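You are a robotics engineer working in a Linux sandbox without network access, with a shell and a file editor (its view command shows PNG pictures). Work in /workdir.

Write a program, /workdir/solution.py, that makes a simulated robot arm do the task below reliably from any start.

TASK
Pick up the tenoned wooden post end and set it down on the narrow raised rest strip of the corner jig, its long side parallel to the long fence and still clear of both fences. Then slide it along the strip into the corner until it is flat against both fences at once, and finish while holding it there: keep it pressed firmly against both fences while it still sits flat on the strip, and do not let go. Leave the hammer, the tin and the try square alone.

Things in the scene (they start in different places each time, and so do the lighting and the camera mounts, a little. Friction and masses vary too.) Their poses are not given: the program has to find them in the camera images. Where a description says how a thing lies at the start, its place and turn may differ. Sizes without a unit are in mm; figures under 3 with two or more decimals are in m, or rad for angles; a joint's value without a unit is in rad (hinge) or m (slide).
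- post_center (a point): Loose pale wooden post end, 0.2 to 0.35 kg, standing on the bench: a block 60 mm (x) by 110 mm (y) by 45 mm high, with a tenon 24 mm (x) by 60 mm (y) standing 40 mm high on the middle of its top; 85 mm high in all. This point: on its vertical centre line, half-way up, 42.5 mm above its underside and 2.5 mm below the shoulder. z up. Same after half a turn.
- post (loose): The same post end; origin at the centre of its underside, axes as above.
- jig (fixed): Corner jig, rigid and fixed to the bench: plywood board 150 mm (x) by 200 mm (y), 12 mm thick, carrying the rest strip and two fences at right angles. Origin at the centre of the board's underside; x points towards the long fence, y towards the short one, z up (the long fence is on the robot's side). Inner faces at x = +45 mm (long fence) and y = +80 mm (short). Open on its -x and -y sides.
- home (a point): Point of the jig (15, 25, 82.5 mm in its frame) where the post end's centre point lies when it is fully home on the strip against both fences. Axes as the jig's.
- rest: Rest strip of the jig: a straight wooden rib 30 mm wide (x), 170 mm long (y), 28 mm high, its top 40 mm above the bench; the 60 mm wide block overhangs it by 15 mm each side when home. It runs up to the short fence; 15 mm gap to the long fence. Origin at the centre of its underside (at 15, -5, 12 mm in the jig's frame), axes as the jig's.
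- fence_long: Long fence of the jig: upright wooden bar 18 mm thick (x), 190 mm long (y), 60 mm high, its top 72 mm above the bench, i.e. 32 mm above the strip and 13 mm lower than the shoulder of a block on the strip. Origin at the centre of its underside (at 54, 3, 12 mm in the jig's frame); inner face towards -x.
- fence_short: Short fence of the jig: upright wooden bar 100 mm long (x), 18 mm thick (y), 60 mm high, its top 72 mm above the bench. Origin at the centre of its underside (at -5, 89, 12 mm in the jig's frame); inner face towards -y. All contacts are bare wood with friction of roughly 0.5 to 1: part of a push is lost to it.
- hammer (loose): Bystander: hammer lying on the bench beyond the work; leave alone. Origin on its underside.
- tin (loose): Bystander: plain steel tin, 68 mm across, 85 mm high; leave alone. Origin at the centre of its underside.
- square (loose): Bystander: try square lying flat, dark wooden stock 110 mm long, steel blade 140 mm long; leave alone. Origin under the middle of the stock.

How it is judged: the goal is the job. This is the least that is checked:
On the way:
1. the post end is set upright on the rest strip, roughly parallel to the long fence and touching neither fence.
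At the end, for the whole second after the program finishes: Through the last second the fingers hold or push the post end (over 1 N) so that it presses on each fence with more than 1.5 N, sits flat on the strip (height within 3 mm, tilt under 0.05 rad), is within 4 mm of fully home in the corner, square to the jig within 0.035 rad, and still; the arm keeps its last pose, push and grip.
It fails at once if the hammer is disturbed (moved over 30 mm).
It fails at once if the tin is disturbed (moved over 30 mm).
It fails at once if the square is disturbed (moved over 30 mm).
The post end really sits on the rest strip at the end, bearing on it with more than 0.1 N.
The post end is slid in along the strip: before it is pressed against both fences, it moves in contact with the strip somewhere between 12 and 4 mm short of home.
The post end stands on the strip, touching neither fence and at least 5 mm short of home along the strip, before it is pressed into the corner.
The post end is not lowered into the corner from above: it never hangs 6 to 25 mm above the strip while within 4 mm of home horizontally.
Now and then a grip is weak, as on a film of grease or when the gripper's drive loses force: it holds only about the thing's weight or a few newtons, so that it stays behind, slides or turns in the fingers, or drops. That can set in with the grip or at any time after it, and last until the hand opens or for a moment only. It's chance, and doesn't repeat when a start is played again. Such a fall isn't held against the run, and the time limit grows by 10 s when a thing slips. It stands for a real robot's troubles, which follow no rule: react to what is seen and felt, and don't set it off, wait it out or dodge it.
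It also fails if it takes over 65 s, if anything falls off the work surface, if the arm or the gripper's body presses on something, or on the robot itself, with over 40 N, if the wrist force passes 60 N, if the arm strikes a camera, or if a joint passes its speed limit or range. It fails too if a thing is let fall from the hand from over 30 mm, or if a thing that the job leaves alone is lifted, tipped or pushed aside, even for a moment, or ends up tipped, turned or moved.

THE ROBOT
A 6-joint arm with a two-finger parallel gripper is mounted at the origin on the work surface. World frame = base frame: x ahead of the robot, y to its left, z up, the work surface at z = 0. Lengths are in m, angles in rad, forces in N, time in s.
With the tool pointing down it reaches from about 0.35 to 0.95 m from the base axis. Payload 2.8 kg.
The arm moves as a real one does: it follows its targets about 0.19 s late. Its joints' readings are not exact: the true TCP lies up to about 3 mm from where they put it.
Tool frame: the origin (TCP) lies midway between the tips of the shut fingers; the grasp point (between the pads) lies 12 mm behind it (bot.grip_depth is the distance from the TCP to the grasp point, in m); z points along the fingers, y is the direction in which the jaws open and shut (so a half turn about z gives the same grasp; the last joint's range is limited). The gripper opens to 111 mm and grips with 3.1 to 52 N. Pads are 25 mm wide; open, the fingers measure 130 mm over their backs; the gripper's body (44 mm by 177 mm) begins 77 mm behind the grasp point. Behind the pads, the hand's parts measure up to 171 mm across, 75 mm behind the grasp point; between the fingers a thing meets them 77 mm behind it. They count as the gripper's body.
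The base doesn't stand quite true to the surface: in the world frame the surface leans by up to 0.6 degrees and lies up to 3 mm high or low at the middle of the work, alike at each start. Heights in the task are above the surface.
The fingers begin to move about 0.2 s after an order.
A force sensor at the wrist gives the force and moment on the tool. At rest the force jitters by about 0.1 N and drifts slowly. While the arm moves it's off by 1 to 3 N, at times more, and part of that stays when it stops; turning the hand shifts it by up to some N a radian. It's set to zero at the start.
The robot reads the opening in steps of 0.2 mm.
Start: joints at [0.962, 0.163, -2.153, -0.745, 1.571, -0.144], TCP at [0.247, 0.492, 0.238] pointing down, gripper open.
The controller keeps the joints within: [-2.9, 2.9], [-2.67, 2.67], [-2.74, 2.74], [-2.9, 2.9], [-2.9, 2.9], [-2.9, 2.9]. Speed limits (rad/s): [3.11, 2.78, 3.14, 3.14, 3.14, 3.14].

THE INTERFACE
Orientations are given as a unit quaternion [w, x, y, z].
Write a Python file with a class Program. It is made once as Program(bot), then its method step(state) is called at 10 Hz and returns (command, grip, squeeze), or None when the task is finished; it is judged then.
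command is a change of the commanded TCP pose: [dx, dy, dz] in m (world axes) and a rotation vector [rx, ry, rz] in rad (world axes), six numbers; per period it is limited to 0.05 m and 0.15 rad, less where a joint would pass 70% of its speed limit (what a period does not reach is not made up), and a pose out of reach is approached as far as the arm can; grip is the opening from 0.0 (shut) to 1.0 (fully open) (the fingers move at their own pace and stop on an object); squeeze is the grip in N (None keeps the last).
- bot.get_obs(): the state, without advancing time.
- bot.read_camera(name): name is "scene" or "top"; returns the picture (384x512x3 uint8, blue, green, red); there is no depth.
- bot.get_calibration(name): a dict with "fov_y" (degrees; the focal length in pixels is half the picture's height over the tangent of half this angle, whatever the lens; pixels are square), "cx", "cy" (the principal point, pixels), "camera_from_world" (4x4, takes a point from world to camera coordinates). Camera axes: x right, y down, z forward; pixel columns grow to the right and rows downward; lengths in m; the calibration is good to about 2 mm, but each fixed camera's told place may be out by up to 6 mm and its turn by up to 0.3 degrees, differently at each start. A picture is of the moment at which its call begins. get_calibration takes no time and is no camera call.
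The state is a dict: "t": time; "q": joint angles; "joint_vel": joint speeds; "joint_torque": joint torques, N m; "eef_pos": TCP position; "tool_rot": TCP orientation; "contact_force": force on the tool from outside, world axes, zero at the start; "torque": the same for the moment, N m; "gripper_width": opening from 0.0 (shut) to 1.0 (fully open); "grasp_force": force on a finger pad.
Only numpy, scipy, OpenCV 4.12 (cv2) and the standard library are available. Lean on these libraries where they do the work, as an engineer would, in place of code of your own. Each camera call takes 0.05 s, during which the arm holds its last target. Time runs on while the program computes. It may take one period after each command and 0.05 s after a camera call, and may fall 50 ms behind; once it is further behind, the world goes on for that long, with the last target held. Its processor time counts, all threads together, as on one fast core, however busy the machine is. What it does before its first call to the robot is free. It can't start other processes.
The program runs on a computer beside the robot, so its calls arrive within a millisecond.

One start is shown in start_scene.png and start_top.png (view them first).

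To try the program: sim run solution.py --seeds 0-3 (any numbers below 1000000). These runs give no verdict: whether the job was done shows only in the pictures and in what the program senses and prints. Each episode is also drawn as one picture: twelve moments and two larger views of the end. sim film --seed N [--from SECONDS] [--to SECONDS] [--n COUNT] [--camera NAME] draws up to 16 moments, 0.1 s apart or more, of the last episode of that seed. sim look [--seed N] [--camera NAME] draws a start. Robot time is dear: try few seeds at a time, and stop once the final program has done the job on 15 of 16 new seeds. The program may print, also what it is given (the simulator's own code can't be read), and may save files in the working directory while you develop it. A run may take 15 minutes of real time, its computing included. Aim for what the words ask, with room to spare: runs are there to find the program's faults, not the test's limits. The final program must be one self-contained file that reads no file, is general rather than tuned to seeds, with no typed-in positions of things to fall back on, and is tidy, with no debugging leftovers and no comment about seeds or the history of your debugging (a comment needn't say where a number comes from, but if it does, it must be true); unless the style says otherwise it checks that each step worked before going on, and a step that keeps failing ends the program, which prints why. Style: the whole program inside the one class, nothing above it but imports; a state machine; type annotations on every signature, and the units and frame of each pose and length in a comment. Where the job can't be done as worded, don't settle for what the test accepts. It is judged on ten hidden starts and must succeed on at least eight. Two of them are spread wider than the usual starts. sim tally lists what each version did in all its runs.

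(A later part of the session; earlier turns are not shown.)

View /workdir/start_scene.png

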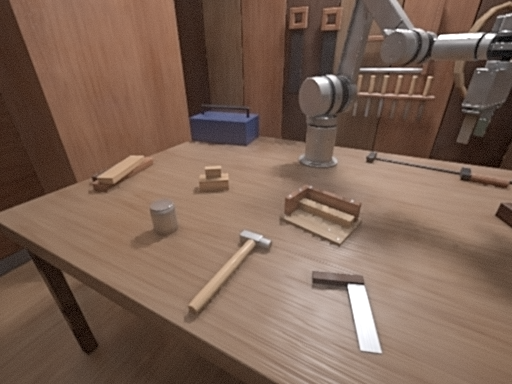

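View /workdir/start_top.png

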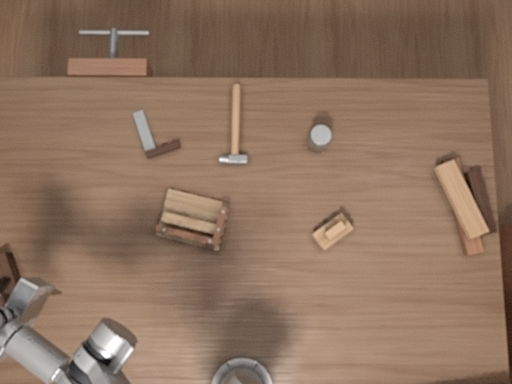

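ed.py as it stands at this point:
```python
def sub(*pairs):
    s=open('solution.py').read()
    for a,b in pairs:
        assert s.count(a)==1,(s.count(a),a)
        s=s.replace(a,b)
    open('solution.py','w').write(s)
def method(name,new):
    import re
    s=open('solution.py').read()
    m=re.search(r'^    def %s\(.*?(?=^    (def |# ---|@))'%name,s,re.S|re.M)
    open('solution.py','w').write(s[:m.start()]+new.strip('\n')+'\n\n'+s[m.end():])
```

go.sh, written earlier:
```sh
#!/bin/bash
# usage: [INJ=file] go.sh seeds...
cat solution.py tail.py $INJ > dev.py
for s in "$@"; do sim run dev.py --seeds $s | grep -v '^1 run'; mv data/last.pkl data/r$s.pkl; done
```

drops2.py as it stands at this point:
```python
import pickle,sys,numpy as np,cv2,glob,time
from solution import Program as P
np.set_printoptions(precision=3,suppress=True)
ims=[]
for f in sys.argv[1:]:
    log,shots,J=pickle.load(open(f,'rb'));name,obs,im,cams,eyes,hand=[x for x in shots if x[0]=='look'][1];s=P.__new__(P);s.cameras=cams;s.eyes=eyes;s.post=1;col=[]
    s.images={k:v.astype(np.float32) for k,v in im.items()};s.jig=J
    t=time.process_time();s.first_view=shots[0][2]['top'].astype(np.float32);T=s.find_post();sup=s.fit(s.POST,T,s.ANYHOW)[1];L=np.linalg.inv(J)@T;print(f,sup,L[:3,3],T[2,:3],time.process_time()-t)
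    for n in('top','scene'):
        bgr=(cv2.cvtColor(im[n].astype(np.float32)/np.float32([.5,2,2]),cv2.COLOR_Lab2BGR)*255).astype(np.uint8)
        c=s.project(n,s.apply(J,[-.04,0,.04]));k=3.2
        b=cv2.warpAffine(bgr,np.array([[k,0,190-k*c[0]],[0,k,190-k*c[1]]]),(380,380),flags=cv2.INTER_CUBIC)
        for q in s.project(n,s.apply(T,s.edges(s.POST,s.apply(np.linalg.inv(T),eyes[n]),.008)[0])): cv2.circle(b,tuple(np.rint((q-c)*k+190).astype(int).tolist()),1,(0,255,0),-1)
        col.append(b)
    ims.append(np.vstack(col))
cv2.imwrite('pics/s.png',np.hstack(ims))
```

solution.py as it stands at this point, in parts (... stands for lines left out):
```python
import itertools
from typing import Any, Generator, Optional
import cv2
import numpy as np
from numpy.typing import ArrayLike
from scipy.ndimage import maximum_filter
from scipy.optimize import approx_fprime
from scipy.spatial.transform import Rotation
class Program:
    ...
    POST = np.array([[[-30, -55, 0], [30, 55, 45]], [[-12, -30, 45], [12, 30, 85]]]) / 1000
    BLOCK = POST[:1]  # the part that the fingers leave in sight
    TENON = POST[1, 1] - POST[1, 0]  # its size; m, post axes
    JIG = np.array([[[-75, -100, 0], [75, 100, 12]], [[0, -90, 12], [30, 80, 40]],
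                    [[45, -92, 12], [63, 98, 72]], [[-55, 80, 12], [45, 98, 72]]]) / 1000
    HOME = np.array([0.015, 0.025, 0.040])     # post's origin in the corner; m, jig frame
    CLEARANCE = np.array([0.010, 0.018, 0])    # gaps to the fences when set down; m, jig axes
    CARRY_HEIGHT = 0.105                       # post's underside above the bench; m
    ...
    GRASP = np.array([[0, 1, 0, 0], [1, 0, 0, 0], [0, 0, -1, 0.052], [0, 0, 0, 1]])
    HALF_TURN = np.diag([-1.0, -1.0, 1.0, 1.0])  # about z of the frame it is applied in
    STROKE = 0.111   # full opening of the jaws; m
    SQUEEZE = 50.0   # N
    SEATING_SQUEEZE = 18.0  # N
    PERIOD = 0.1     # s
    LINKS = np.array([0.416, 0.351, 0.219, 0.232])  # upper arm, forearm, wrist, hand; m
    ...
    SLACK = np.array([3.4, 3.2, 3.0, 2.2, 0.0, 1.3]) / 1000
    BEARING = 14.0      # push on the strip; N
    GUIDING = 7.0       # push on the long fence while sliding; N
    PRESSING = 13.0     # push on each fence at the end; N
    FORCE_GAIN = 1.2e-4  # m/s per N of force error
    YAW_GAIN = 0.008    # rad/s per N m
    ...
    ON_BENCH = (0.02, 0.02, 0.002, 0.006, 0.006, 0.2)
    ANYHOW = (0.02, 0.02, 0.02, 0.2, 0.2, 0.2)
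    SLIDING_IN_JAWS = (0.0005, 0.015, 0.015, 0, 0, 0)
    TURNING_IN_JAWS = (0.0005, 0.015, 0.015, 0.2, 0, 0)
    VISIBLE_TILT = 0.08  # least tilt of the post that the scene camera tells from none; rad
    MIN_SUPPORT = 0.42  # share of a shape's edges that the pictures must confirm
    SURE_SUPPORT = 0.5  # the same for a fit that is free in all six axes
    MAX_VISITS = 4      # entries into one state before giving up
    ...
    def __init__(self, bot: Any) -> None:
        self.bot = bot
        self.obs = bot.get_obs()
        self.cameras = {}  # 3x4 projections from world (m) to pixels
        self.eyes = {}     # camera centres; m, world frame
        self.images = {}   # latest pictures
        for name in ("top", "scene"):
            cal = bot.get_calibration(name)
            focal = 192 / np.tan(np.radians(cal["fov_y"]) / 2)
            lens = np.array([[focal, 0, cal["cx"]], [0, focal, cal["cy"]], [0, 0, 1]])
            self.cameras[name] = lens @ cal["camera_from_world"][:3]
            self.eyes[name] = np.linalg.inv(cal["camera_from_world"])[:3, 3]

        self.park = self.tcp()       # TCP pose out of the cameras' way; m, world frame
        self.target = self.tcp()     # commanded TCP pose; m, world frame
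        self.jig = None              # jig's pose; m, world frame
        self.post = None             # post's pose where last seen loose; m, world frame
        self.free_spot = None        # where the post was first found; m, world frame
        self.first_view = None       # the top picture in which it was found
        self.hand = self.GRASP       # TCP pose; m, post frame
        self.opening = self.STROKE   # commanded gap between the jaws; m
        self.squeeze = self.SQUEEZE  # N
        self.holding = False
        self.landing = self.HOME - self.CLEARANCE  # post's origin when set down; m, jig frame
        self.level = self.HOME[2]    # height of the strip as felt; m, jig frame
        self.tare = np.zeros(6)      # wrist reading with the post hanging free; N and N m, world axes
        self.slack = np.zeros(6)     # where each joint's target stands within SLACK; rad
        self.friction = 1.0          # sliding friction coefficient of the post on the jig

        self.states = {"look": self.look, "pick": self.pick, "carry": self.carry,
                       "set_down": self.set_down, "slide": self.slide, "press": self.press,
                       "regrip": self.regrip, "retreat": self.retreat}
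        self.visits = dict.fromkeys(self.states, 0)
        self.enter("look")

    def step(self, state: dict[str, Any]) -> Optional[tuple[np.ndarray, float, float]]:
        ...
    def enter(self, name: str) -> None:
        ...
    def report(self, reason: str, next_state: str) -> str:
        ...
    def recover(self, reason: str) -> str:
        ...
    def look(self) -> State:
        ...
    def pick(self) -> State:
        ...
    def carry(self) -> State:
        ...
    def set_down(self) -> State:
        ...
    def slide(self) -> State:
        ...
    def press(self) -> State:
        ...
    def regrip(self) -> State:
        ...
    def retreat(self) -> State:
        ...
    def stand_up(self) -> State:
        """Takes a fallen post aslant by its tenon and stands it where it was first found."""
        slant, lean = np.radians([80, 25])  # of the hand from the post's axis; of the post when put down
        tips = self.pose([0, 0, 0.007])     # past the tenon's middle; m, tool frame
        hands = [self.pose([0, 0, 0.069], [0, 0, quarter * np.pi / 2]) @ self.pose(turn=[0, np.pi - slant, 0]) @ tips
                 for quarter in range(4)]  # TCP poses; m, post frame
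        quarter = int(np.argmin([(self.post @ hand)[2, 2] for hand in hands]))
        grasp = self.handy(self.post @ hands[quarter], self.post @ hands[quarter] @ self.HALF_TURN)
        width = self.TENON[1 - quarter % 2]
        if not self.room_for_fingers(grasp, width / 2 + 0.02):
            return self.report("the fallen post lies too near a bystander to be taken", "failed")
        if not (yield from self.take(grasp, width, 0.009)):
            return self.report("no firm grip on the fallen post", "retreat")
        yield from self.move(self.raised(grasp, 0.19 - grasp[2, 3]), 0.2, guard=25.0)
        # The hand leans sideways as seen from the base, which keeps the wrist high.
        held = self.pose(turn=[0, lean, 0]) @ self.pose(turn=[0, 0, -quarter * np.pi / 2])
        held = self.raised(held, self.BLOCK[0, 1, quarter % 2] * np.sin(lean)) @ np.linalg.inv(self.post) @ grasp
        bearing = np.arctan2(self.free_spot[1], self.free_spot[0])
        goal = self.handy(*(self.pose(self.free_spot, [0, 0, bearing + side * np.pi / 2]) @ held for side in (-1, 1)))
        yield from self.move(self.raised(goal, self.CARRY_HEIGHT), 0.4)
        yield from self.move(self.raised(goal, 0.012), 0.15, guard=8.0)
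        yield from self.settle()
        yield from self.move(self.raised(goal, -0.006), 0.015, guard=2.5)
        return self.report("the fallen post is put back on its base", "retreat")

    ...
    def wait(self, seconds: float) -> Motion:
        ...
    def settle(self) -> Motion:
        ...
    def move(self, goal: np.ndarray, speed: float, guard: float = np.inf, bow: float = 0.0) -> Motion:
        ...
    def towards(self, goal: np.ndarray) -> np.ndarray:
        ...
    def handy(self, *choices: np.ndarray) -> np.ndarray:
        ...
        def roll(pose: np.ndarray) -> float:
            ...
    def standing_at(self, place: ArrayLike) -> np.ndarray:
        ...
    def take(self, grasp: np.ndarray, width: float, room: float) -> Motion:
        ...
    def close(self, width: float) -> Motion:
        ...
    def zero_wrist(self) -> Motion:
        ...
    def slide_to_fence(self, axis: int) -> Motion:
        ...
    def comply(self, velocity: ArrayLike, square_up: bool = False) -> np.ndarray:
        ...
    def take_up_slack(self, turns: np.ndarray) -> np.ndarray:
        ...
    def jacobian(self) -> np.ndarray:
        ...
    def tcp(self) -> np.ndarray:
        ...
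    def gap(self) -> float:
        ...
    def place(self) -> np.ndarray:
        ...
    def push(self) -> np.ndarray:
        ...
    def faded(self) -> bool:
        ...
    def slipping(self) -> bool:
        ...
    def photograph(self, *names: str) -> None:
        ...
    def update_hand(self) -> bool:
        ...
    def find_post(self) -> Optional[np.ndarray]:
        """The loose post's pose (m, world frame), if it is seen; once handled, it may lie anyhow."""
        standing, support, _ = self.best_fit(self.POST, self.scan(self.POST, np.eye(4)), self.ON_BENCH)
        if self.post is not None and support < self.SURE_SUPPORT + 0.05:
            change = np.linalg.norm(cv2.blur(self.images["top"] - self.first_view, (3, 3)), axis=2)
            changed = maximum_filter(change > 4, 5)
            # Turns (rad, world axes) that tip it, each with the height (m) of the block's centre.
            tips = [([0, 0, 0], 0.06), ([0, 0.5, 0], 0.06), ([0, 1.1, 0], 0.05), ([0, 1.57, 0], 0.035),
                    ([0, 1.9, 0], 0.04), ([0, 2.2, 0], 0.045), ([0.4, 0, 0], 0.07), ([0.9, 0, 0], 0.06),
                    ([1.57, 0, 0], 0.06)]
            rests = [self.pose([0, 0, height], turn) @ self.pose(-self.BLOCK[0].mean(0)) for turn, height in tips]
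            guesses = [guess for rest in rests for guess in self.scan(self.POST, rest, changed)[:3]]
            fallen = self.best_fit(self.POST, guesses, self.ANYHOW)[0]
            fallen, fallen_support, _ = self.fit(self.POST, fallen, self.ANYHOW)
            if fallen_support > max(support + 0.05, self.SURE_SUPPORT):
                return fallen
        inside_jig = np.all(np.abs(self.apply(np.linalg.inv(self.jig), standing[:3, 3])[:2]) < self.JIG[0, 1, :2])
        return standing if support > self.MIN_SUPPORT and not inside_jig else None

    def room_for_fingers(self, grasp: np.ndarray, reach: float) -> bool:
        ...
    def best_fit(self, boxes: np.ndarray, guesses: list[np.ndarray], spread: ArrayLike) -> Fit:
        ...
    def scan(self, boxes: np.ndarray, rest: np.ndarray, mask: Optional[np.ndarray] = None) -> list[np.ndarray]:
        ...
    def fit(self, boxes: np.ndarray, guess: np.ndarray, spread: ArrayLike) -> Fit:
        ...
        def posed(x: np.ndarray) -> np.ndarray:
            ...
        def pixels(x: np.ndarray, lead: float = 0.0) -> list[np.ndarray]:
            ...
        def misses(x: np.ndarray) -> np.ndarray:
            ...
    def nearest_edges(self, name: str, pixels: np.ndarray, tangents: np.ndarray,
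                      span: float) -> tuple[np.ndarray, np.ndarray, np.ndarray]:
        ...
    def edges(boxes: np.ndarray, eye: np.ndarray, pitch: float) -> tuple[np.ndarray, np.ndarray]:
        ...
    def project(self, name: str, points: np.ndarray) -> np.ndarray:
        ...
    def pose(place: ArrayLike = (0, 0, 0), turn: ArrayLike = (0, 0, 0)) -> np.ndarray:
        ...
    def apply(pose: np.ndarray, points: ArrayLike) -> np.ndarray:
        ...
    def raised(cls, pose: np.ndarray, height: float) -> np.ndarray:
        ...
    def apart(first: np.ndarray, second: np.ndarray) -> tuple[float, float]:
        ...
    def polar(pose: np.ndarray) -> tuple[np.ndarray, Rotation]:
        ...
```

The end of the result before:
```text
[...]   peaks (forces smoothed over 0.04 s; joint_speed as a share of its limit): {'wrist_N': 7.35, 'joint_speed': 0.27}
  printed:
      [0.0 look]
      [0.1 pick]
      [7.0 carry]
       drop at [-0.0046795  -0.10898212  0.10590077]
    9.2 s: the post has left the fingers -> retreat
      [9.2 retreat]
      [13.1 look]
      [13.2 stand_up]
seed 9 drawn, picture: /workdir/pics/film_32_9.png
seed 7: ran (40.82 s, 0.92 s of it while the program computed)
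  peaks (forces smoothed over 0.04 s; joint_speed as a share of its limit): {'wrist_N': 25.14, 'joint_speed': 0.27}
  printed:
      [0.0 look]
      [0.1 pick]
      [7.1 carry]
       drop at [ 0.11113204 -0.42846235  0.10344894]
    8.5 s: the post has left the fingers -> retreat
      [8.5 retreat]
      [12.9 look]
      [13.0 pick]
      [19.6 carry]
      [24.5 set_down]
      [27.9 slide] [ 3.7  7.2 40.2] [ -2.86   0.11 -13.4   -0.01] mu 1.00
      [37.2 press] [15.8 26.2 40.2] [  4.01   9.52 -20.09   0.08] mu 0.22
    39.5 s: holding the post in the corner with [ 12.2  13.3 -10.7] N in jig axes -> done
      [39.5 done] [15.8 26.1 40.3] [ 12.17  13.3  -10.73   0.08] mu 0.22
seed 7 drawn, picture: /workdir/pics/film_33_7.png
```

```bash
cd /workdir; cat inj.py; grep -n -A32 'def enter' solution.py | head -20; grep -n -A4 'self.states = ' solution.py; sed -i 's/T=s.find_post();/T=s.find_post();T=np.eye(4) if T is None else T;/' drops2.py; OMP_NUM_THREADS=1 python3 drops2.py data/r2.pkl data/r10.pkl data/r9.pkl
```

View /workdir/pics/s.png

```text
    fired=None
    def inject(s,r):
        if s.fired is None and s.name=='carry' and np.linalg.norm((s.place()-s.landing)[:2])<DIST: s.fired=s.obs['t'];print('   drop at',s.place())
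        if s.fired and s.obs['t']<s.fired+.45: return r[0],.0255/.111,r[2]
        return r
DIST=0.45
117:    def enter(self, name: str) -> None:
118-        """Starts a state; "done", "failed" and a state entered too often end the program."""
119-        self.state, self.running = name, None
120-        if name in self.states:
121-            self.visits[name] += 1
122-            if self.visits[name] > self.MAX_VISITS:
123-                self.report(f"giving up after {self.MAX_VISITS} tries at '{name}'", "failed")
124-            else:
125-                self.running = self.states[name]()
126-
127-    def report(self, reason: str, next_state: str) -> str:
128-        print(f"{self.obs['t']:.1f} s: {reason} -> {next_state}")
129-        return next_state
130-
131-    def recover(self, reason: str) -> str:
132-        """After a fault on the strip, a post that has risen is seated again, any other gripped anew."""
133-        return self.report(reason, "set_down" if self.place()[2] > self.level + 0.001 else "regrip")
134-
135-    # ------------------------------------------------------------------ states
136-
94:        self.states = {"look": self.look, "pick": self.pick, "carry": self.carry,
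95-                       "set_down": self.set_down, "slide": self.slide, "press": self.press,
96-                       "regrip": self.regrip, "retreat": self.retreat}
97-        self.visits = dict.fromkeys(self.states, 0)
98-        self.enter("look")
data/r2.pkl 0.6573424852069868 [-0.081  0.006  0.041] [-0.95   0.006 -0.311] 1.8880706950000001
data/r10.pkl 0.20053072075021547 [ 0.505  0.336 -0.   ] [0. 0. 1.] 1.8552779439999996
data/r9.pkl 0.6507555547308943 [-0.079 -0.073  0.043] [-0.945  0.014 -0.327] 1.8485992160000002
```

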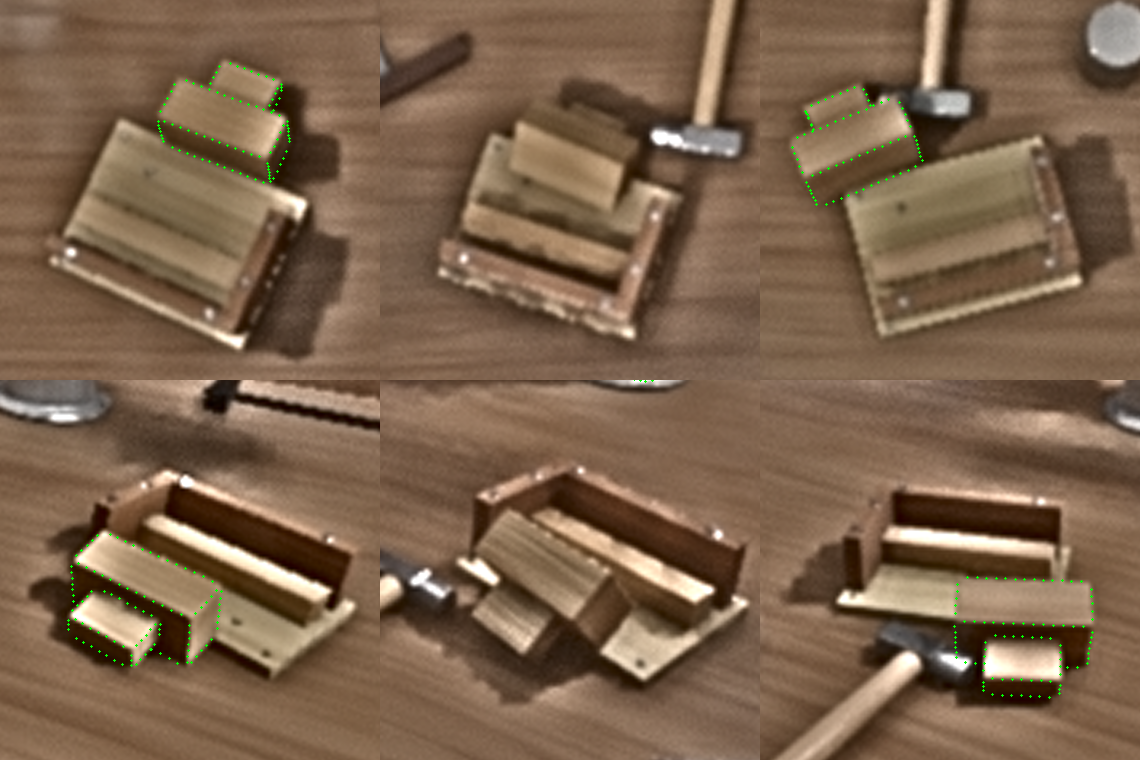

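```bash
cd /workdir; cat > e8.py <<'E'
from ed import *
sub(('"retreat": self.retreat}','"retreat": self.retreat, "stand_up": self.stand_up}'),
('''        slant, lean = np.radians([80, 25])  # of the hand from the post's axis; of the post when put down
''','''        tilt = np.arccos(self.post[2, 2])
        if tilt > 2.5:
            return self.report("the post lies upside down, with its tenon out of reach", "failed")
        slant = min(tilt - 0.5, 1.7)           # of the hand from the post's axis; rad
        lean = np.clip(slant - 0.9, 0, 0.55)   # left for the post to rock through onto its base; rad
'''),("tips = self.pose([0, 0, 0.007])     #","tips = self.pose([0, 0, 0.007])        #"),
('([0, 2.2, 0], 0.045)','([0, 2.3, 0], 0.05)'))
E
python3 e8.py; OMP_NUM_THREADS=1 python3 drops2.py data/r10.pkl
for c in "2 0.13" "10 0.09" "9 0.12"; do set -- $c; (cat inj_drop.py; echo "DIST=$2") > inj.py; INJ=inj.py ./go.sh $1 | grep -v '  fit'; done; sim film --seed 2 --from 13 --to 28 --n 16
```

```text
data/r10.pkl 0.6487925545008909 [-0.055 -0.007  0.065] [-0.751  0.007 -0.66 ] 1.911450406
seed 2: ran (58.9 s, 2.6 s of it while the program computed)
  peaks (forces smoothed over 0.04 s; joint_speed as a share of its limit): {'wrist_N': 20.34, 'joint_speed': 0.33}
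  printed:
      [0.0 look]
      [0.1 pick]
      [7.3 carry]
       drop at [-0.03175594  0.11452807  0.10875458]
    9.3 s: the post has left the fingers -> retreat
      [9.3 retreat]
      [11.1 look]
      [11.2 stand_up]
    25.9 s: the fallen post is put back on its base -> retreat
      [25.9 retreat]
      [30.9 look]
      [31.0 pick]
      [37.6 carry]
      [42.5 set_down]
      [45.7 slide] [ 4.4  6.2 40.5] [ -2.1   -2.22 -13.06  -0.  ] mu 1.00
      [54.3 press] [13.4 24.5 40.7] [  7.01   8.51 -11.72   0.01] mu 0.27
    57.6 s: holding the post in the corner with [ 10.3  13.2 -10.8] N in jig axes -> done
      [57.6 done] [13.4 24.4 41.1] [ 10.26  13.19 -10.75   0.  ] mu 0.27
seed 2 drawn, picture: /workdir/pics/film_34_2.png
seed 10: ran (61.68 s, 2.58 s of it while the program computed)
  peaks (forces smoothed over 0.04 s; joint_speed as a share of its limit): {'wrist_N': 21.49, 'joint_speed': 0.35}
  printed:
      [0.0 look]
      [0.1 pick]
      [7.8 carry]
       drop at [0.01624991 0.08802097 0.10896198]
    10.1 s: the post has left the fingers -> retreat
      [10.1 retreat]
      [12.3 look]
      [12.4 stand_up]
    28.3 s: the fallen post is put back on its base -> retreat
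      [28.3 retreat]
      [33.5 look]
      [33.6 pick]
      [40.9 carry]
      [46.4 set_down]
      [49.0 slide] [ 4.3  6.4 42.7] [ -2.29  -1.85 -11.78  -0.05] mu 1.00
      [56.7 press] [12.  22.8 42.7] [  7.95   9.25 -12.25   0.  ] mu 0.29
    60.4 s: holding the post in the corner with [ 10.6  14.5 -10.3] N in jig axes -> done
      [60.4 done] [11.9 22.7 43. ] [ 10.61  14.51 -10.27   0.07] mu 0.29
seed 10 drawn, picture: /workdir/pics/film_35_10.png
seed 9: ran (16.2 s, 2.2 s of it while the program computed)
  peaks (forces smoothed over 0.04 s; joint_speed as a share of its limit): {'wrist_N': 7.4, 'joint_speed': 0.27}
  printed:
      [0.0 look]
      [0.1 pick]
      [7.0 carry]
       drop at [-0.00473754 -0.1089278   0.10592455]
    9.2 s: the post has left the fingers -> retreat
      [9.2 retreat]
      [13.1 look]
      [13.2 stand_up]
    13.2 s: the fallen post lies too near a bystander to be taken -> failed
      [13.2 failed]
seed 9 drawn, picture: /workdir/pics/film_36_9.png
picture: /workdir/pics/part_0_2.png
```

View /workdir/pics/part_0_2.png

```bash
cd /workdir; sim tally | tail -12; sed -n 1,420p solution.py
```

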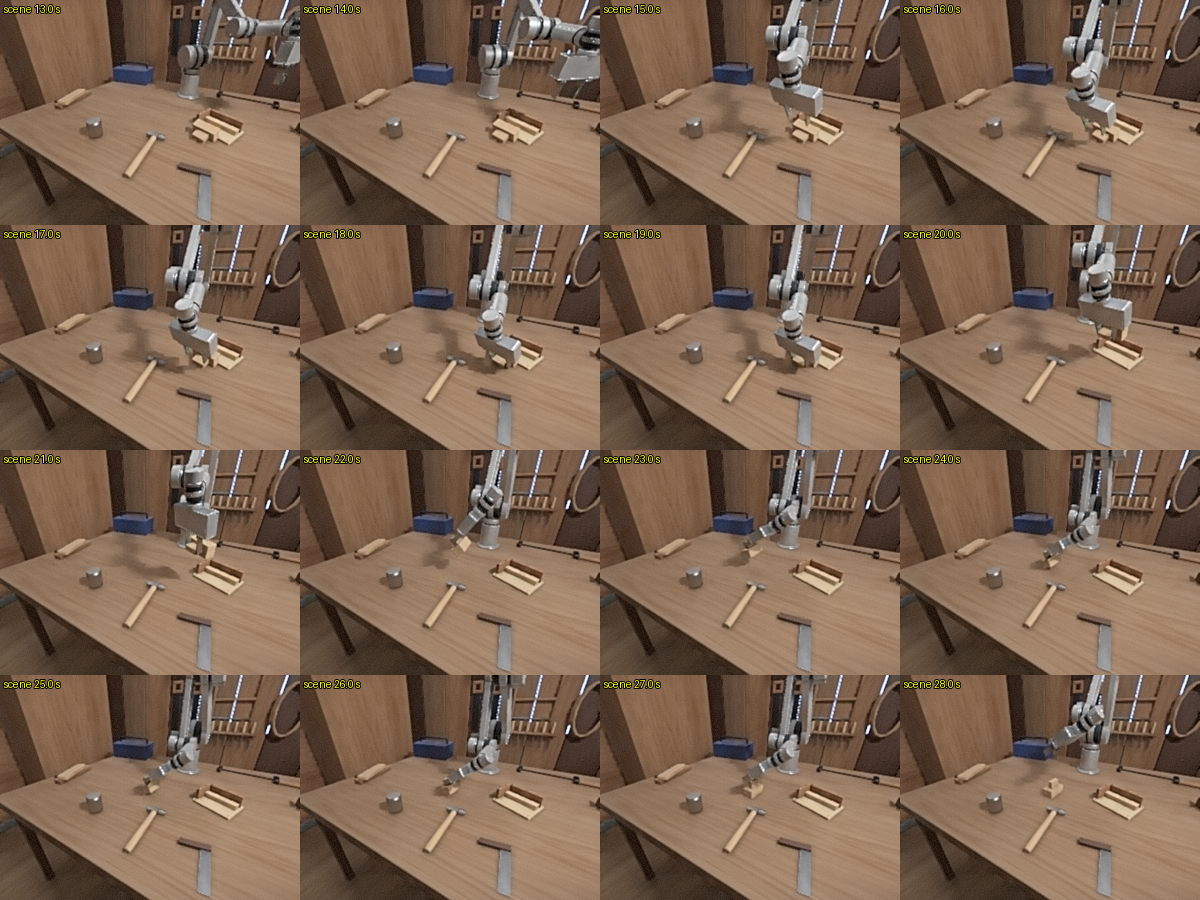

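```text
version 9, dev.py: 1 runs, on seeds 2; peak wrist force 3 N, highest fall 21 mm, largest shift of a thing to be left alone 0 mm
version 10, dev.py: 1 runs, on seeds 5; peak wrist force 4 N, highest fall 52 mm, largest shift of a thing to be left alone 0 mm
version 11, dev.py: 1 runs, on seeds 9; peak wrist force 6 N, highest fall 19 mm, largest shift of a thing to be left alone 0 mm
version 12, dev.py: 1 runs, on seeds 10; peak wrist force 4 N, highest fall 35 mm, largest shift of a thing to be left alone 0 mm
version 13, dev.py: 1 runs, on seeds 2; peak wrist force 3 N, highest fall 23 mm, largest shift of a thing to be left alone 0 mm
version 14, dev.py: 1 runs, on seeds 10; peak wrist force 5 N, highest fall 44 mm, largest shift of a thing to be left alone 0 mm
version 15, dev.py: 1 runs, on seeds 9; peak wrist force 7 N, highest fall 19 mm, largest shift of a thing to be left alone 0 mm
version 16, dev.py: 1 runs, on seeds 7; peak wrist force 25 N, highest fall 76 mm, largest shift of a thing to be left alone 0 mm
version 17, dev.py: 1 runs, on seeds 2; peak wrist force 20 N, highest fall 20 mm, largest shift of a thing to be left alone 0 mm
version 18, dev.py: 1 runs, on seeds 10; peak wrist force 22 N, highest fall 34 mm, largest shift of a thing to be left alone 0 mm
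version 19, dev.py: 1 runs, on seeds 9; peak wrist force 7 N, highest fall 24 mm, largest shift of a thing to be left alone 0 mm
The program as it stands hasn't run.
import itertools
from typing import Any, Generator, Optional

import cv2
import numpy as np
from numpy.typing import ArrayLike
from scipy.ndimage import maximum_filter
from scipy.optimize import approx_fprime
from scipy.spatial.transform import Rotation


class Program:
    """Sets the post end on the jig's strip, slides it into the corner and holds it there.

    States: look -> pick -> carry -> set_down -> slide -> press -> done, with regrip
    (the post slipped, but stands on the strip) and retreat (the post is not in the hand).
    A state is a generator: it yields one command a period and returns the next state.

    Units are m, rad, N and s unless noted. Poses are 4x4 matrices.
    """

    Motion = Generator[np.ndarray, None, bool]
    State = Generator[np.ndarray, None, str]
    Fit = tuple[np.ndarray, float, np.ndarray]

    # Shapes as boxes (low corner, high corner); m, each in the thing's own frame.
    POST = np.array([[[-30, -55, 0], [30, 55, 45]], [[-12, -30, 45], [12, 30, 85]]]) / 1000
    BLOCK = POST[:1]  # the part that the fingers leave in sight
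    TENON = POST[1, 1] - POST[1, 0]  # its size; m, post axes
    JIG = np.array([[[-75, -100, 0], [75, 100, 12]], [[0, -90, 12], [30, 80, 40]],
                    [[45, -92, 12], [63, 98, 72]], [[-55, 80, 12], [45, 98, 72]]]) / 1000
    HOME = np.array([0.015, 0.025, 0.040])     # post's origin in the corner; m, jig frame
    CLEARANCE = np.array([0.010, 0.018, 0])    # gaps to the fences when set down; m, jig axes
    CARRY_HEIGHT = 0.105                       # post's underside above the bench; m
    # TCP pose with the jaws across the tenon, tips just above the shoulder; m, post frame.
    GRASP = np.array([[0, 1, 0, 0], [1, 0, 0, 0], [0, 0, -1, 0.052], [0, 0, 0, 1]])
    HALF_TURN = np.diag([-1.0, -1.0, 1.0, 1.0])  # about z of the frame it is applied in

    STROKE = 0.111   # full opening of the jaws; m
    SQUEEZE = 50.0   # N
    SEATING_SQUEEZE = 18.0  # N
    PERIOD = 0.1     # s
    LINKS = np.array([0.416, 0.351, 0.219, 0.232])  # upper arm, forearm, wrist, hand; m
    # In contact a joint's target must swing this far either way before the joint follows; rad.
    SLACK = np.array([3.4, 3.2, 3.0, 2.2, 0.0, 1.3]) / 1000

    BEARING = 14.0      # push on the strip; N
    GUIDING = 7.0       # push on the long fence while sliding; N
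    PRESSING = 13.0     # push on each fence at the end; N
    FORCE_GAIN = 1.2e-4  # m/s per N of force error
    YAW_GAIN = 0.008    # rad/s per N m

    # Spread of a fit about its starting pose: x, y, z in m, then turns in rad; thing's frame.
    ON_BENCH = (0.02, 0.02, 0.002, 0.006, 0.006, 0.2)
    ANYHOW = (0.02, 0.02, 0.02, 0.2, 0.2, 0.2)
    SLIDING_IN_JAWS = (0.0005, 0.015, 0.015, 0, 0, 0)
    TURNING_IN_JAWS = (0.0005, 0.015, 0.015, 0.2, 0, 0)
    VISIBLE_TILT = 0.08  # least tilt of the post that the scene camera tells from none; rad
    MIN_SUPPORT = 0.42  # share of a shape's edges that the pictures must confirm
    SURE_SUPPORT = 0.5  # the same for a fit that is free in all six axes
    MAX_VISITS = 4      # entries into one state before giving up

    # ------------------------------------------------------------------ state machine

    def __init__(self, bot: Any) -> None:
        self.bot = bot
        self.obs = bot.get_obs()
        self.cameras = {}  # 3x4 projections from world (m) to pixels
        self.eyes = {}     # camera centres; m, world frame
        self.images = {}   # latest pictures
        for name in ("top", "scene"):
            cal = bot.get_calibration(name)
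            focal = 192 / np.tan(np.radians(cal["fov_y"]) / 2)
            lens = np.array([[focal, 0, cal["cx"]], [0, focal, cal["cy"]], [0, 0, 1]])
            self.cameras[name] = lens @ cal["camera_from_world"][:3]
            self.eyes[name] = np.linalg.inv(cal["camera_from_world"])[:3, 3]

        self.park = self.tcp()       # TCP pose out of the cameras' way; m, world frame
        self.target = self.tcp()     # commanded TCP pose; m, world frame
        self.jig = None              # jig's pose; m, world frame
        self.post = None             # post's pose where last seen loose; m, world frame
        self.free_spot = None        # where the post was first found; m, world frame
        self.first_view = None       # the top picture in which it was found
        self.hand = self.GRASP       # TCP pose; m, post frame
        self.opening = self.STROKE   # commanded gap between the jaws; m
        self.squeeze = self.SQUEEZE  # N
        self.holding = False
        self.landing = self.HOME - self.CLEARANCE  # post's origin when set down; m, jig frame
        self.level = self.HOME[2]    # height of the strip as felt; m, jig frame
        self.tare = np.zeros(6)      # wrist reading with the post hanging free; N and N m, world axes
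        self.slack = np.zeros(6)     # where each joint's target stands within SLACK; rad
        self.friction = 1.0          # sliding friction coefficient of the post on the jig

        self.states = {"look": self.look, "pick": self.pick, "carry": self.carry,
                       "set_down": self.set_down, "slide": self.slide, "press": self.press,
                       "regrip": self.regrip, "retreat": self.retreat, "stand_up": self.stand_up}
        self.visits = dict.fromkeys(self.states, 0)
        self.enter("look")

    def step(self, state: dict[str, Any]) -> Optional[tuple[np.ndarray, float, float]]:
        if self.state not in ("slide", "press"):
            self.take_up_slack(state["q"] - self.obs["q"])
        self.obs = state
        if self.holding and self.gap() < 0.012:
            self.enter(self.report("the post has left the fingers", "retreat"))
        while self.running is not None:
            try:
                command = next(self.running)
            except StopIteration as end:
                self.enter(end.value)
                continue
            self.target[:3, 3] += command[:3]
            self.target[:3, :3] = Rotation.from_rotvec(command[3:]).as_matrix() @ self.target[:3, :3]
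            return command, self.opening / self.STROKE, self.squeeze
        return None

    def enter(self, name: str) -> None:
        """Starts a state; "done", "failed" and a state entered too often end the program."""
        self.state, self.running = name, None
        if name in self.states:
            self.visits[name] += 1
            if self.visits[name] > self.MAX_VISITS:
                self.report(f"giving up after {self.MAX_VISITS} tries at '{name}'", "failed")
            else:
                self.running = self.states[name]()

    def report(self, reason: str, next_state: str) -> str:
        print(f"{self.obs['t']:.1f} s: {reason} -> {next_state}")
        return next_state

    def recover(self, reason: str) -> str:
        """After a fault on the strip, a post that has risen is seated again, any other gripped anew."""
        return self.report(reason, "set_down" if self.place()[2] > self.level + 0.001 else "regrip")

    # ------------------------------------------------------------------ states

    def look(self) -> State:
        """Finds the jig (once) and the post."""
        yield from self.wait(self.PERIOD)
        self.photograph("top", "scene")
        if self.jig is None:
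            jig, support, shifts = self.best_fit(self.JIG, self.scan(self.JIG, np.eye(4)), self.ON_BENCH)
            if support < self.MIN_SUPPORT:
                return self.report("the jig is not in sight", "look")
            self.jig = jig
            # Correct both cameras so that they agree with each other at the jig.
            for camera, shift in zip(self.cameras.values(), shifts):
                camera[:2] += np.outer(shift, camera[2])
        post = self.find_post()
        if post is None:
            return self.report("the post is not in sight", "look")
        if self.post is None:
            self.free_spot, self.first_view = post[:3, 3], self.images["top"]
        self.post = post
        return "pick" if post[2, 2] > 0.75 else "stand_up"

    def pick(self) -> State:
        """Grips the tenon and lifts the post."""
        grasp = self.handy(self.post @ self.GRASP, self.post @ self.GRASP @ self.HALF_TURN)
        self.hand = self.GRASP
        if not (yield from self.take(grasp, self.TENON[0], 0.016)):
            return self.report("no firm grip on the tenon", "retreat")
        if np.linalg.norm(self.place() - self.HOME) < 0.012:  # leave the corner along the strip
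            yield from self.move(self.raised(self.standing_at(self.landing), 0.002), 0.02, guard=20.0)
        start = self.target.copy()
        yield from self.move(self.raised(start, self.CARRY_HEIGHT - self.place()[2]), 0.15, guard=25.0)
        if self.faded():
            yield from self.move(self.raised(start, 0.002), 0.1, guard=6.0)
            yield from self.settle()
            return self.report("the grip faded during the lift", "retreat")
        return "carry"

    def carry(self) -> State:
        """Brings the post to just above the strip, clear of both fences."""
        height = self.CARRY_HEIGHT - self.HOME[2]  # above the strip; m
        yield from self.move(self.raised(self.standing_at(self.landing), height), 0.4, bow=0.1)
        yield from self.settle()
        if not self.update_hand():
            self.report("the post is not seen between the fingers, so touch must guide it", "carry")
        yield from self.move(self.raised(self.standing_at(self.landing), height), 0.1)
        if not (yield from self.move(self.raised(self.standing_at(self.landing), 0.007), 0.06, guard=6.0)):
            self.landing -= [0.004, 0.004, 0]
            return self.report("the post met something above the strip", "carry")
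        yield from self.settle()
        yield from self.zero_wrist()
        return "set_down"

    def set_down(self) -> State:
        """Lowers the post until it bears on the strip; a lighter squeeze lets it turn flat."""
        floor = self.HOME[2] - 0.009  # least height at which the post can still be held; m, jig frame
        borne = 0                     # periods for which the strip has carried the load
        while borne < 3:
            load, height = -self.push()[2], self.place()[2]
            if height < floor or (load > 1.5 and self.faded()):
                return self.report("the fingers cannot press the post on the strip", "regrip")
            if load > 2:
                self.squeeze, floor = self.SEATING_SQUEEZE, max(floor, height - 0.003)
            borne = borne + 1 if load > 0.8 * self.BEARING else 0
            speed = 0.0 if borne else np.interp(load, [1, 2], [0.003, 0.0012])  # m/s
            yield self.towards(self.raised(self.target, -speed * self.PERIOD))
        self.squeeze = self.SQUEEZE
        yield from self.wait(0.2)
        self.level = self.place()[2]
        distance, angle = self.apart(self.hand, self.GRASP)
        if distance > 0.012 or angle > self.VISIBLE_TILT:
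            return self.report("the post sits badly in the fingers", "regrip")
        return "slide"

    def slide(self) -> State:
        """Slides the post over the strip to the long fence, then along both to the short one."""
        if not (yield from self.slide_to_fence(0)):
            return self.recover("the post did not reach the long fence")
        if self.place()[0] - self.landing[0] < 0.001:
            self.landing -= [0.004, 0, 0]
            return self.report("the post was set down against the long fence", "carry")
        if not (yield from self.slide_to_fence(1)):
            return self.recover("the post did not reach the short fence")
        return "press"

    def press(self) -> State:
        """Builds up the push into the corner, stops the arm and checks by force and by eye."""
        drag = self.friction * self.BEARING
        wanted = np.array([self.PRESSING, self.PRESSING + drag, -self.BEARING])  # N, jig axes
        deadline = self.obs["t"] + 6
        still = 0  # periods for which the arm has rested with the push in range
        while still < 8:
            if self.slipping():
                return self.recover("the post slipped in the corner")
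            if self.obs["t"] > deadline and not still:
                return self.report("the push does not settle", "press")
            error = wanted - self.push()[:3]
            # The joints stick and jump by several N, so closer control would only hunt.
            still = still + 1 if np.abs(error).max() < (5.5 if still else 4.0) else 0
            yield np.zeros(6) if still else self.comply(self.FORCE_GAIN * error, square_up=True)
        home = self.jig @ self.pose(self.HOME)
        self.photograph("scene")
        seen, support, _ = self.fit(self.BLOCK, home, self.TURNING_IN_JAWS)
        distance, angle = self.apart(seen, home)
        if support < self.MIN_SUPPORT or distance > 0.004 or angle > self.VISIBLE_TILT:
            return self.report("the post is not seen flat in the corner", "regrip")
        yield np.zeros(6)
        push = self.push()[:3]
        if self.slipping() or np.abs(wanted - push).max() > 6:
            return self.report("the push did not hold", "press")
        return self.report(f"holding the post in the corner with {push.round(1)} N in jig axes", "done")

    def regrip(self) -> State:
        """Opens the jaws just clear of the tenon, centres them on it and grips afresh."""
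        self.holding = False
        self.opening = 0.036
        yield self.towards(self.tcp())
        yield from self.settle()
        self.photograph("scene")
        x, y, _ = self.place()
        guesses = [self.jig @ self.pose([x, min(y, self.HOME[1]) - lag, self.HOME[2]]) for lag in (0, 0.012)]
        seen, support, _ = self.best_fit(self.BLOCK, guesses, self.SLIDING_IN_JAWS)
        _, y, z = self.apply(np.linalg.inv(self.jig), seen[:3, 3])
        if support < self.MIN_SUPPORT or abs(z - self.HOME[2]) > 0.006:
            return self.report("the post is not standing on the strip", "retreat")
        self.hand = self.GRASP
        grasp = self.standing_at([x, y, self.HOME[2]])
        yield from self.move(self.raised(grasp, 0.006), 0.05, guard=8.0)
        yield from self.move(grasp, 0.02, guard=8.0)
        yield from self.settle()
        yield from self.zero_wrist()
        if not (yield from self.close(self.TENON[0])):
            return self.report("no firm grip on the tenon", "regrip")
        return "set_down"

    def retreat(self) -> State:
        """Opens the hand and takes the arm out of the cameras' way."""
        self.holding = False
        self.opening = max(self.opening, self.gap() + 0.02)
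        yield from self.settle()
        yield from self.move(self.raised(self.target, self.park[2, 3] - self.target[2, 3]), 0.3)
        yield from self.move(self.park, 0.7)
        return "look"

    def stand_up(self) -> State:
        """Takes a fallen post aslant by its tenon and stands it where it was first found."""
        tilt = np.arccos(self.post[2, 2])
        if tilt > 2.5:
            return self.report("the post lies upside down, with its tenon out of reach", "failed")
        slant = min(tilt - 0.5, 1.7)           # of the hand from the post's axis; rad
        lean = np.clip(slant - 0.9, 0, 0.55)   # left for the post to rock through onto its base; rad
        tips = self.pose([0, 0, 0.007])        # past the tenon's middle; m, tool frame
        hands = [self.pose([0, 0, 0.069], [0, 0, quarter * np.pi / 2]) @ self.pose(turn=[0, np.pi - slant, 0]) @ tips
                 for quarter in range(4)]  # TCP poses; m, post frame
        quarter = int(np.argmin([(self.post @ hand)[2, 2] for hand in hands]))
        grasp = self.handy(self.post @ hands[quarter], self.post @ hands[quarter] @ self.HALF_TURN)
        width = self.TENON[1 - quarter % 2]
        if not self.room_for_fingers(grasp, width / 2 + 0.02):
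            return self.report("the fallen post lies too near a bystander to be taken", "failed")
        if not (yield from self.take(grasp, width, 0.009)):
            return self.report("no firm grip on the fallen post", "retreat")
        yield from self.move(self.raised(grasp, 0.19 - grasp[2, 3]), 0.2, guard=25.0)
        # The hand leans sideways as seen from the base, which keeps the wrist high.
        held = self.pose(turn=[0, lean, 0]) @ self.pose(turn=[0, 0, -quarter * np.pi / 2])
        held = self.raised(held, self.BLOCK[0, 1, quarter % 2] * np.sin(lean)) @ np.linalg.inv(self.post) @ grasp
        bearing = np.arctan2(self.free_spot[1], self.free_spot[0])
        goal = self.handy(*(self.pose(self.free_spot, [0, 0, bearing + side * np.pi / 2]) @ held for side in (-1, 1)))
        yield from self.move(self.raised(goal, self.CARRY_HEIGHT), 0.4)
        yield from self.move(self.raised(goal, 0.012), 0.15, guard=8.0)
        yield from self.settle()
        yield from self.move(self.raised(goal, -0.006), 0.015, guard=2.5)
        return self.report("the fallen post is put back on its base", "retreat")

    # ------------------------------------------------------------------ moving freely

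    def wait(self, seconds: float) -> Motion:
        for _ in range(round(seconds / self.PERIOD)):
            yield np.zeros(6)
        return True

    def settle(self) -> Motion:
        """Waits for the arm to stop, and takes the pose it reached as its target."""
        yield from self.wait(0.5)
        for _ in range(10):
            before = self.tcp()
            yield np.zeros(6)
            if self.apart(before, self.tcp())[0] < 0.0002:
                break
        self.target = self.tcp()
        return True

    def move(self, goal: np.ndarray, speed: float, guard: float = np.inf, bow: float = 0.0) -> Motion:
        """Swings the TCP round the base to goal (m, world frame) at up to speed (m/s).

        The middle of a long path is drawn up to bow (m) towards the base, away from the
        bystanders. Returns False, at once, if the wrist force changes by guard (N).
        """
        (start, turn), (end, end_turn) = self.polar(self.target), self.polar(goal)
        twist = (end_turn * turn.inv()).as_rotvec()
        radius = (start[0] + end[0]) / 2
        length = np.linalg.norm((end - start) * [1, radius, 1])
        bow = max(0.0, min(bow, length / 4, radius - 0.42))
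        seconds = 1.5 * max(length / speed, np.linalg.norm(twist) / 1.7, abs(end[1] - start[1]) / 1.3,
                            np.linalg.norm(twist + [0, 0, end[1] - start[1]]) / 1.3)
        force = self.obs["contact_force"]
        for time in np.linspace(0, 1, int(seconds / self.PERIOD) + 2)[1:]:
            if np.linalg.norm(self.obs["contact_force"] - force) > guard:
                yield self.towards(self.raised(self.tcp(), 0.003))
                return False
            share = time * time * (3 - 2 * time)
            reach, bearing, height = start + share * (end - start) - [4 * bow * share * (1 - share), 0, 0]
            local = self.pose([reach, 0, height], (Rotation.from_rotvec(share * twist) * turn).as_rotvec())
            yield self.towards(self.pose(turn=[0, 0, bearing]) @ local)
        return True

    def towards(self, goal: np.ndarray) -> np.ndarray:
        """The command that makes goal (m, world frame) the TCP's target."""
        turn = Rotation.from_matrix(goal[:3, :3] @ self.target[:3, :3].T)
        return np.r_[goal[:3, 3] - self.target[:3, 3], turn.as_rotvec()]

    def handy(self, *choices: np.ndarray) -> np.ndarray:
        """Of equivalent TCP poses (m, world frame), the nearest within the last joint's range."""
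        def roll(pose: np.ndarray) -> float:
            jaws = self.polar(pose)[1].apply([0, 1, 0])
            return np.arctan2(jaws[0], -jaws[1])

        return min(choices, key=lambda pose: (abs(roll(pose)) > 2.4, abs(roll(pose) - roll(self.target))))

    def standing_at(self, place: ArrayLike) -> np.ndarray:
        """The TCP pose (m, world frame) that stands the held post at place (m, jig frame)."""
        post = self.jig @ self.pose(place)
        return self.handy(post @ self.hand, post @ self.HALF_TURN @ self.hand)

    def take(self, grasp: np.ndarray, width: float, room: float) -> Motion:
        """Grips a part width (m) across at grasp (m, world frame), nearing it with room (m) a side."""
        self.opening = width + 2 * room
        ready = grasp @ self.pose([0, 0, -0.07])
        yield from self.move(self.raised(ready, max(0.0, 0.12 - ready[2, 3])), 0.55)
        yield from self.move(ready, 0.1)
        yield from self.settle()
        if not (yield from self.move(grasp, 0.08, guard=6.0)):
            return False
        yield from self.wait(0.3)
        return (yield from self.close(width))

    def close(self, width: float) -> Motion:
        """Shuts the jaws; returns whether they firmly hold something width (m) across."""
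        self.opening, self.squeeze = 0.0, self.SQUEEZE
        yield from self.wait(0.8)
        self.holding = abs(self.gap() - width) < 0.003 and not self.faded()
        return self.holding

    # ------------------------------------------------------------------ moving in contact

    def zero_wrist(self) -> Motion:
        readings = []
        for _ in range(3):
            yield np.zeros(6)
            readings.append(np.r_[self.obs["contact_force"], self.obs["torque"]])
        self.tare = np.mean(readings, axis=0)
        return True

    def slide_to_fence(self, axis: int) -> Motion:
        """Slides along a jig axis until more than friction resists; False on a slip or a jam."""
        wanted = np.array([self.GUIDING, 0, -self.BEARING])  # N, jig axes
        guided = np.array([axis == 1, False, True])          # axes held by force
        drags = []                                           # push over load while sliding freely
        while not self.slipping() and (left := self.HOME[axis] - self.place()[axis]) > -0.012:
            push = self.push()[:3]
            load = max(np.abs(push[guided]).sum(), 1.0)
            near = left < 0.009
            if push[axis] > (self.friction if near else 1.5) * load + 3:
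                return near
            velocity = self.FORCE_GAIN * (wanted - push) * guided
            velocity[axis] = np.interp(left, [0.005, 0.01], [0.003, 0.007]) if axis == 1 and drags else 0.003
            yield self.comply(velocity, square_up=axis == 1)
            if left - (self.HOME[axis] - self.place()[axis]) > 0.75 * velocity[axis] * self.PERIOD:
                drags.append(push[axis] / load)
            if len(drags) >= 5:
                self.friction = float(np.clip(np.median(drags[-12:]), 0.2, 1.1))
        return False

    def comply(self, velocity: ArrayLike, square_up: bool = False) -> np.ndarray:
        """The command for a TCP velocity (m/s, jig axes) in contact.

        Friction holds a reversing joint while the others move on, which would dig the post
```

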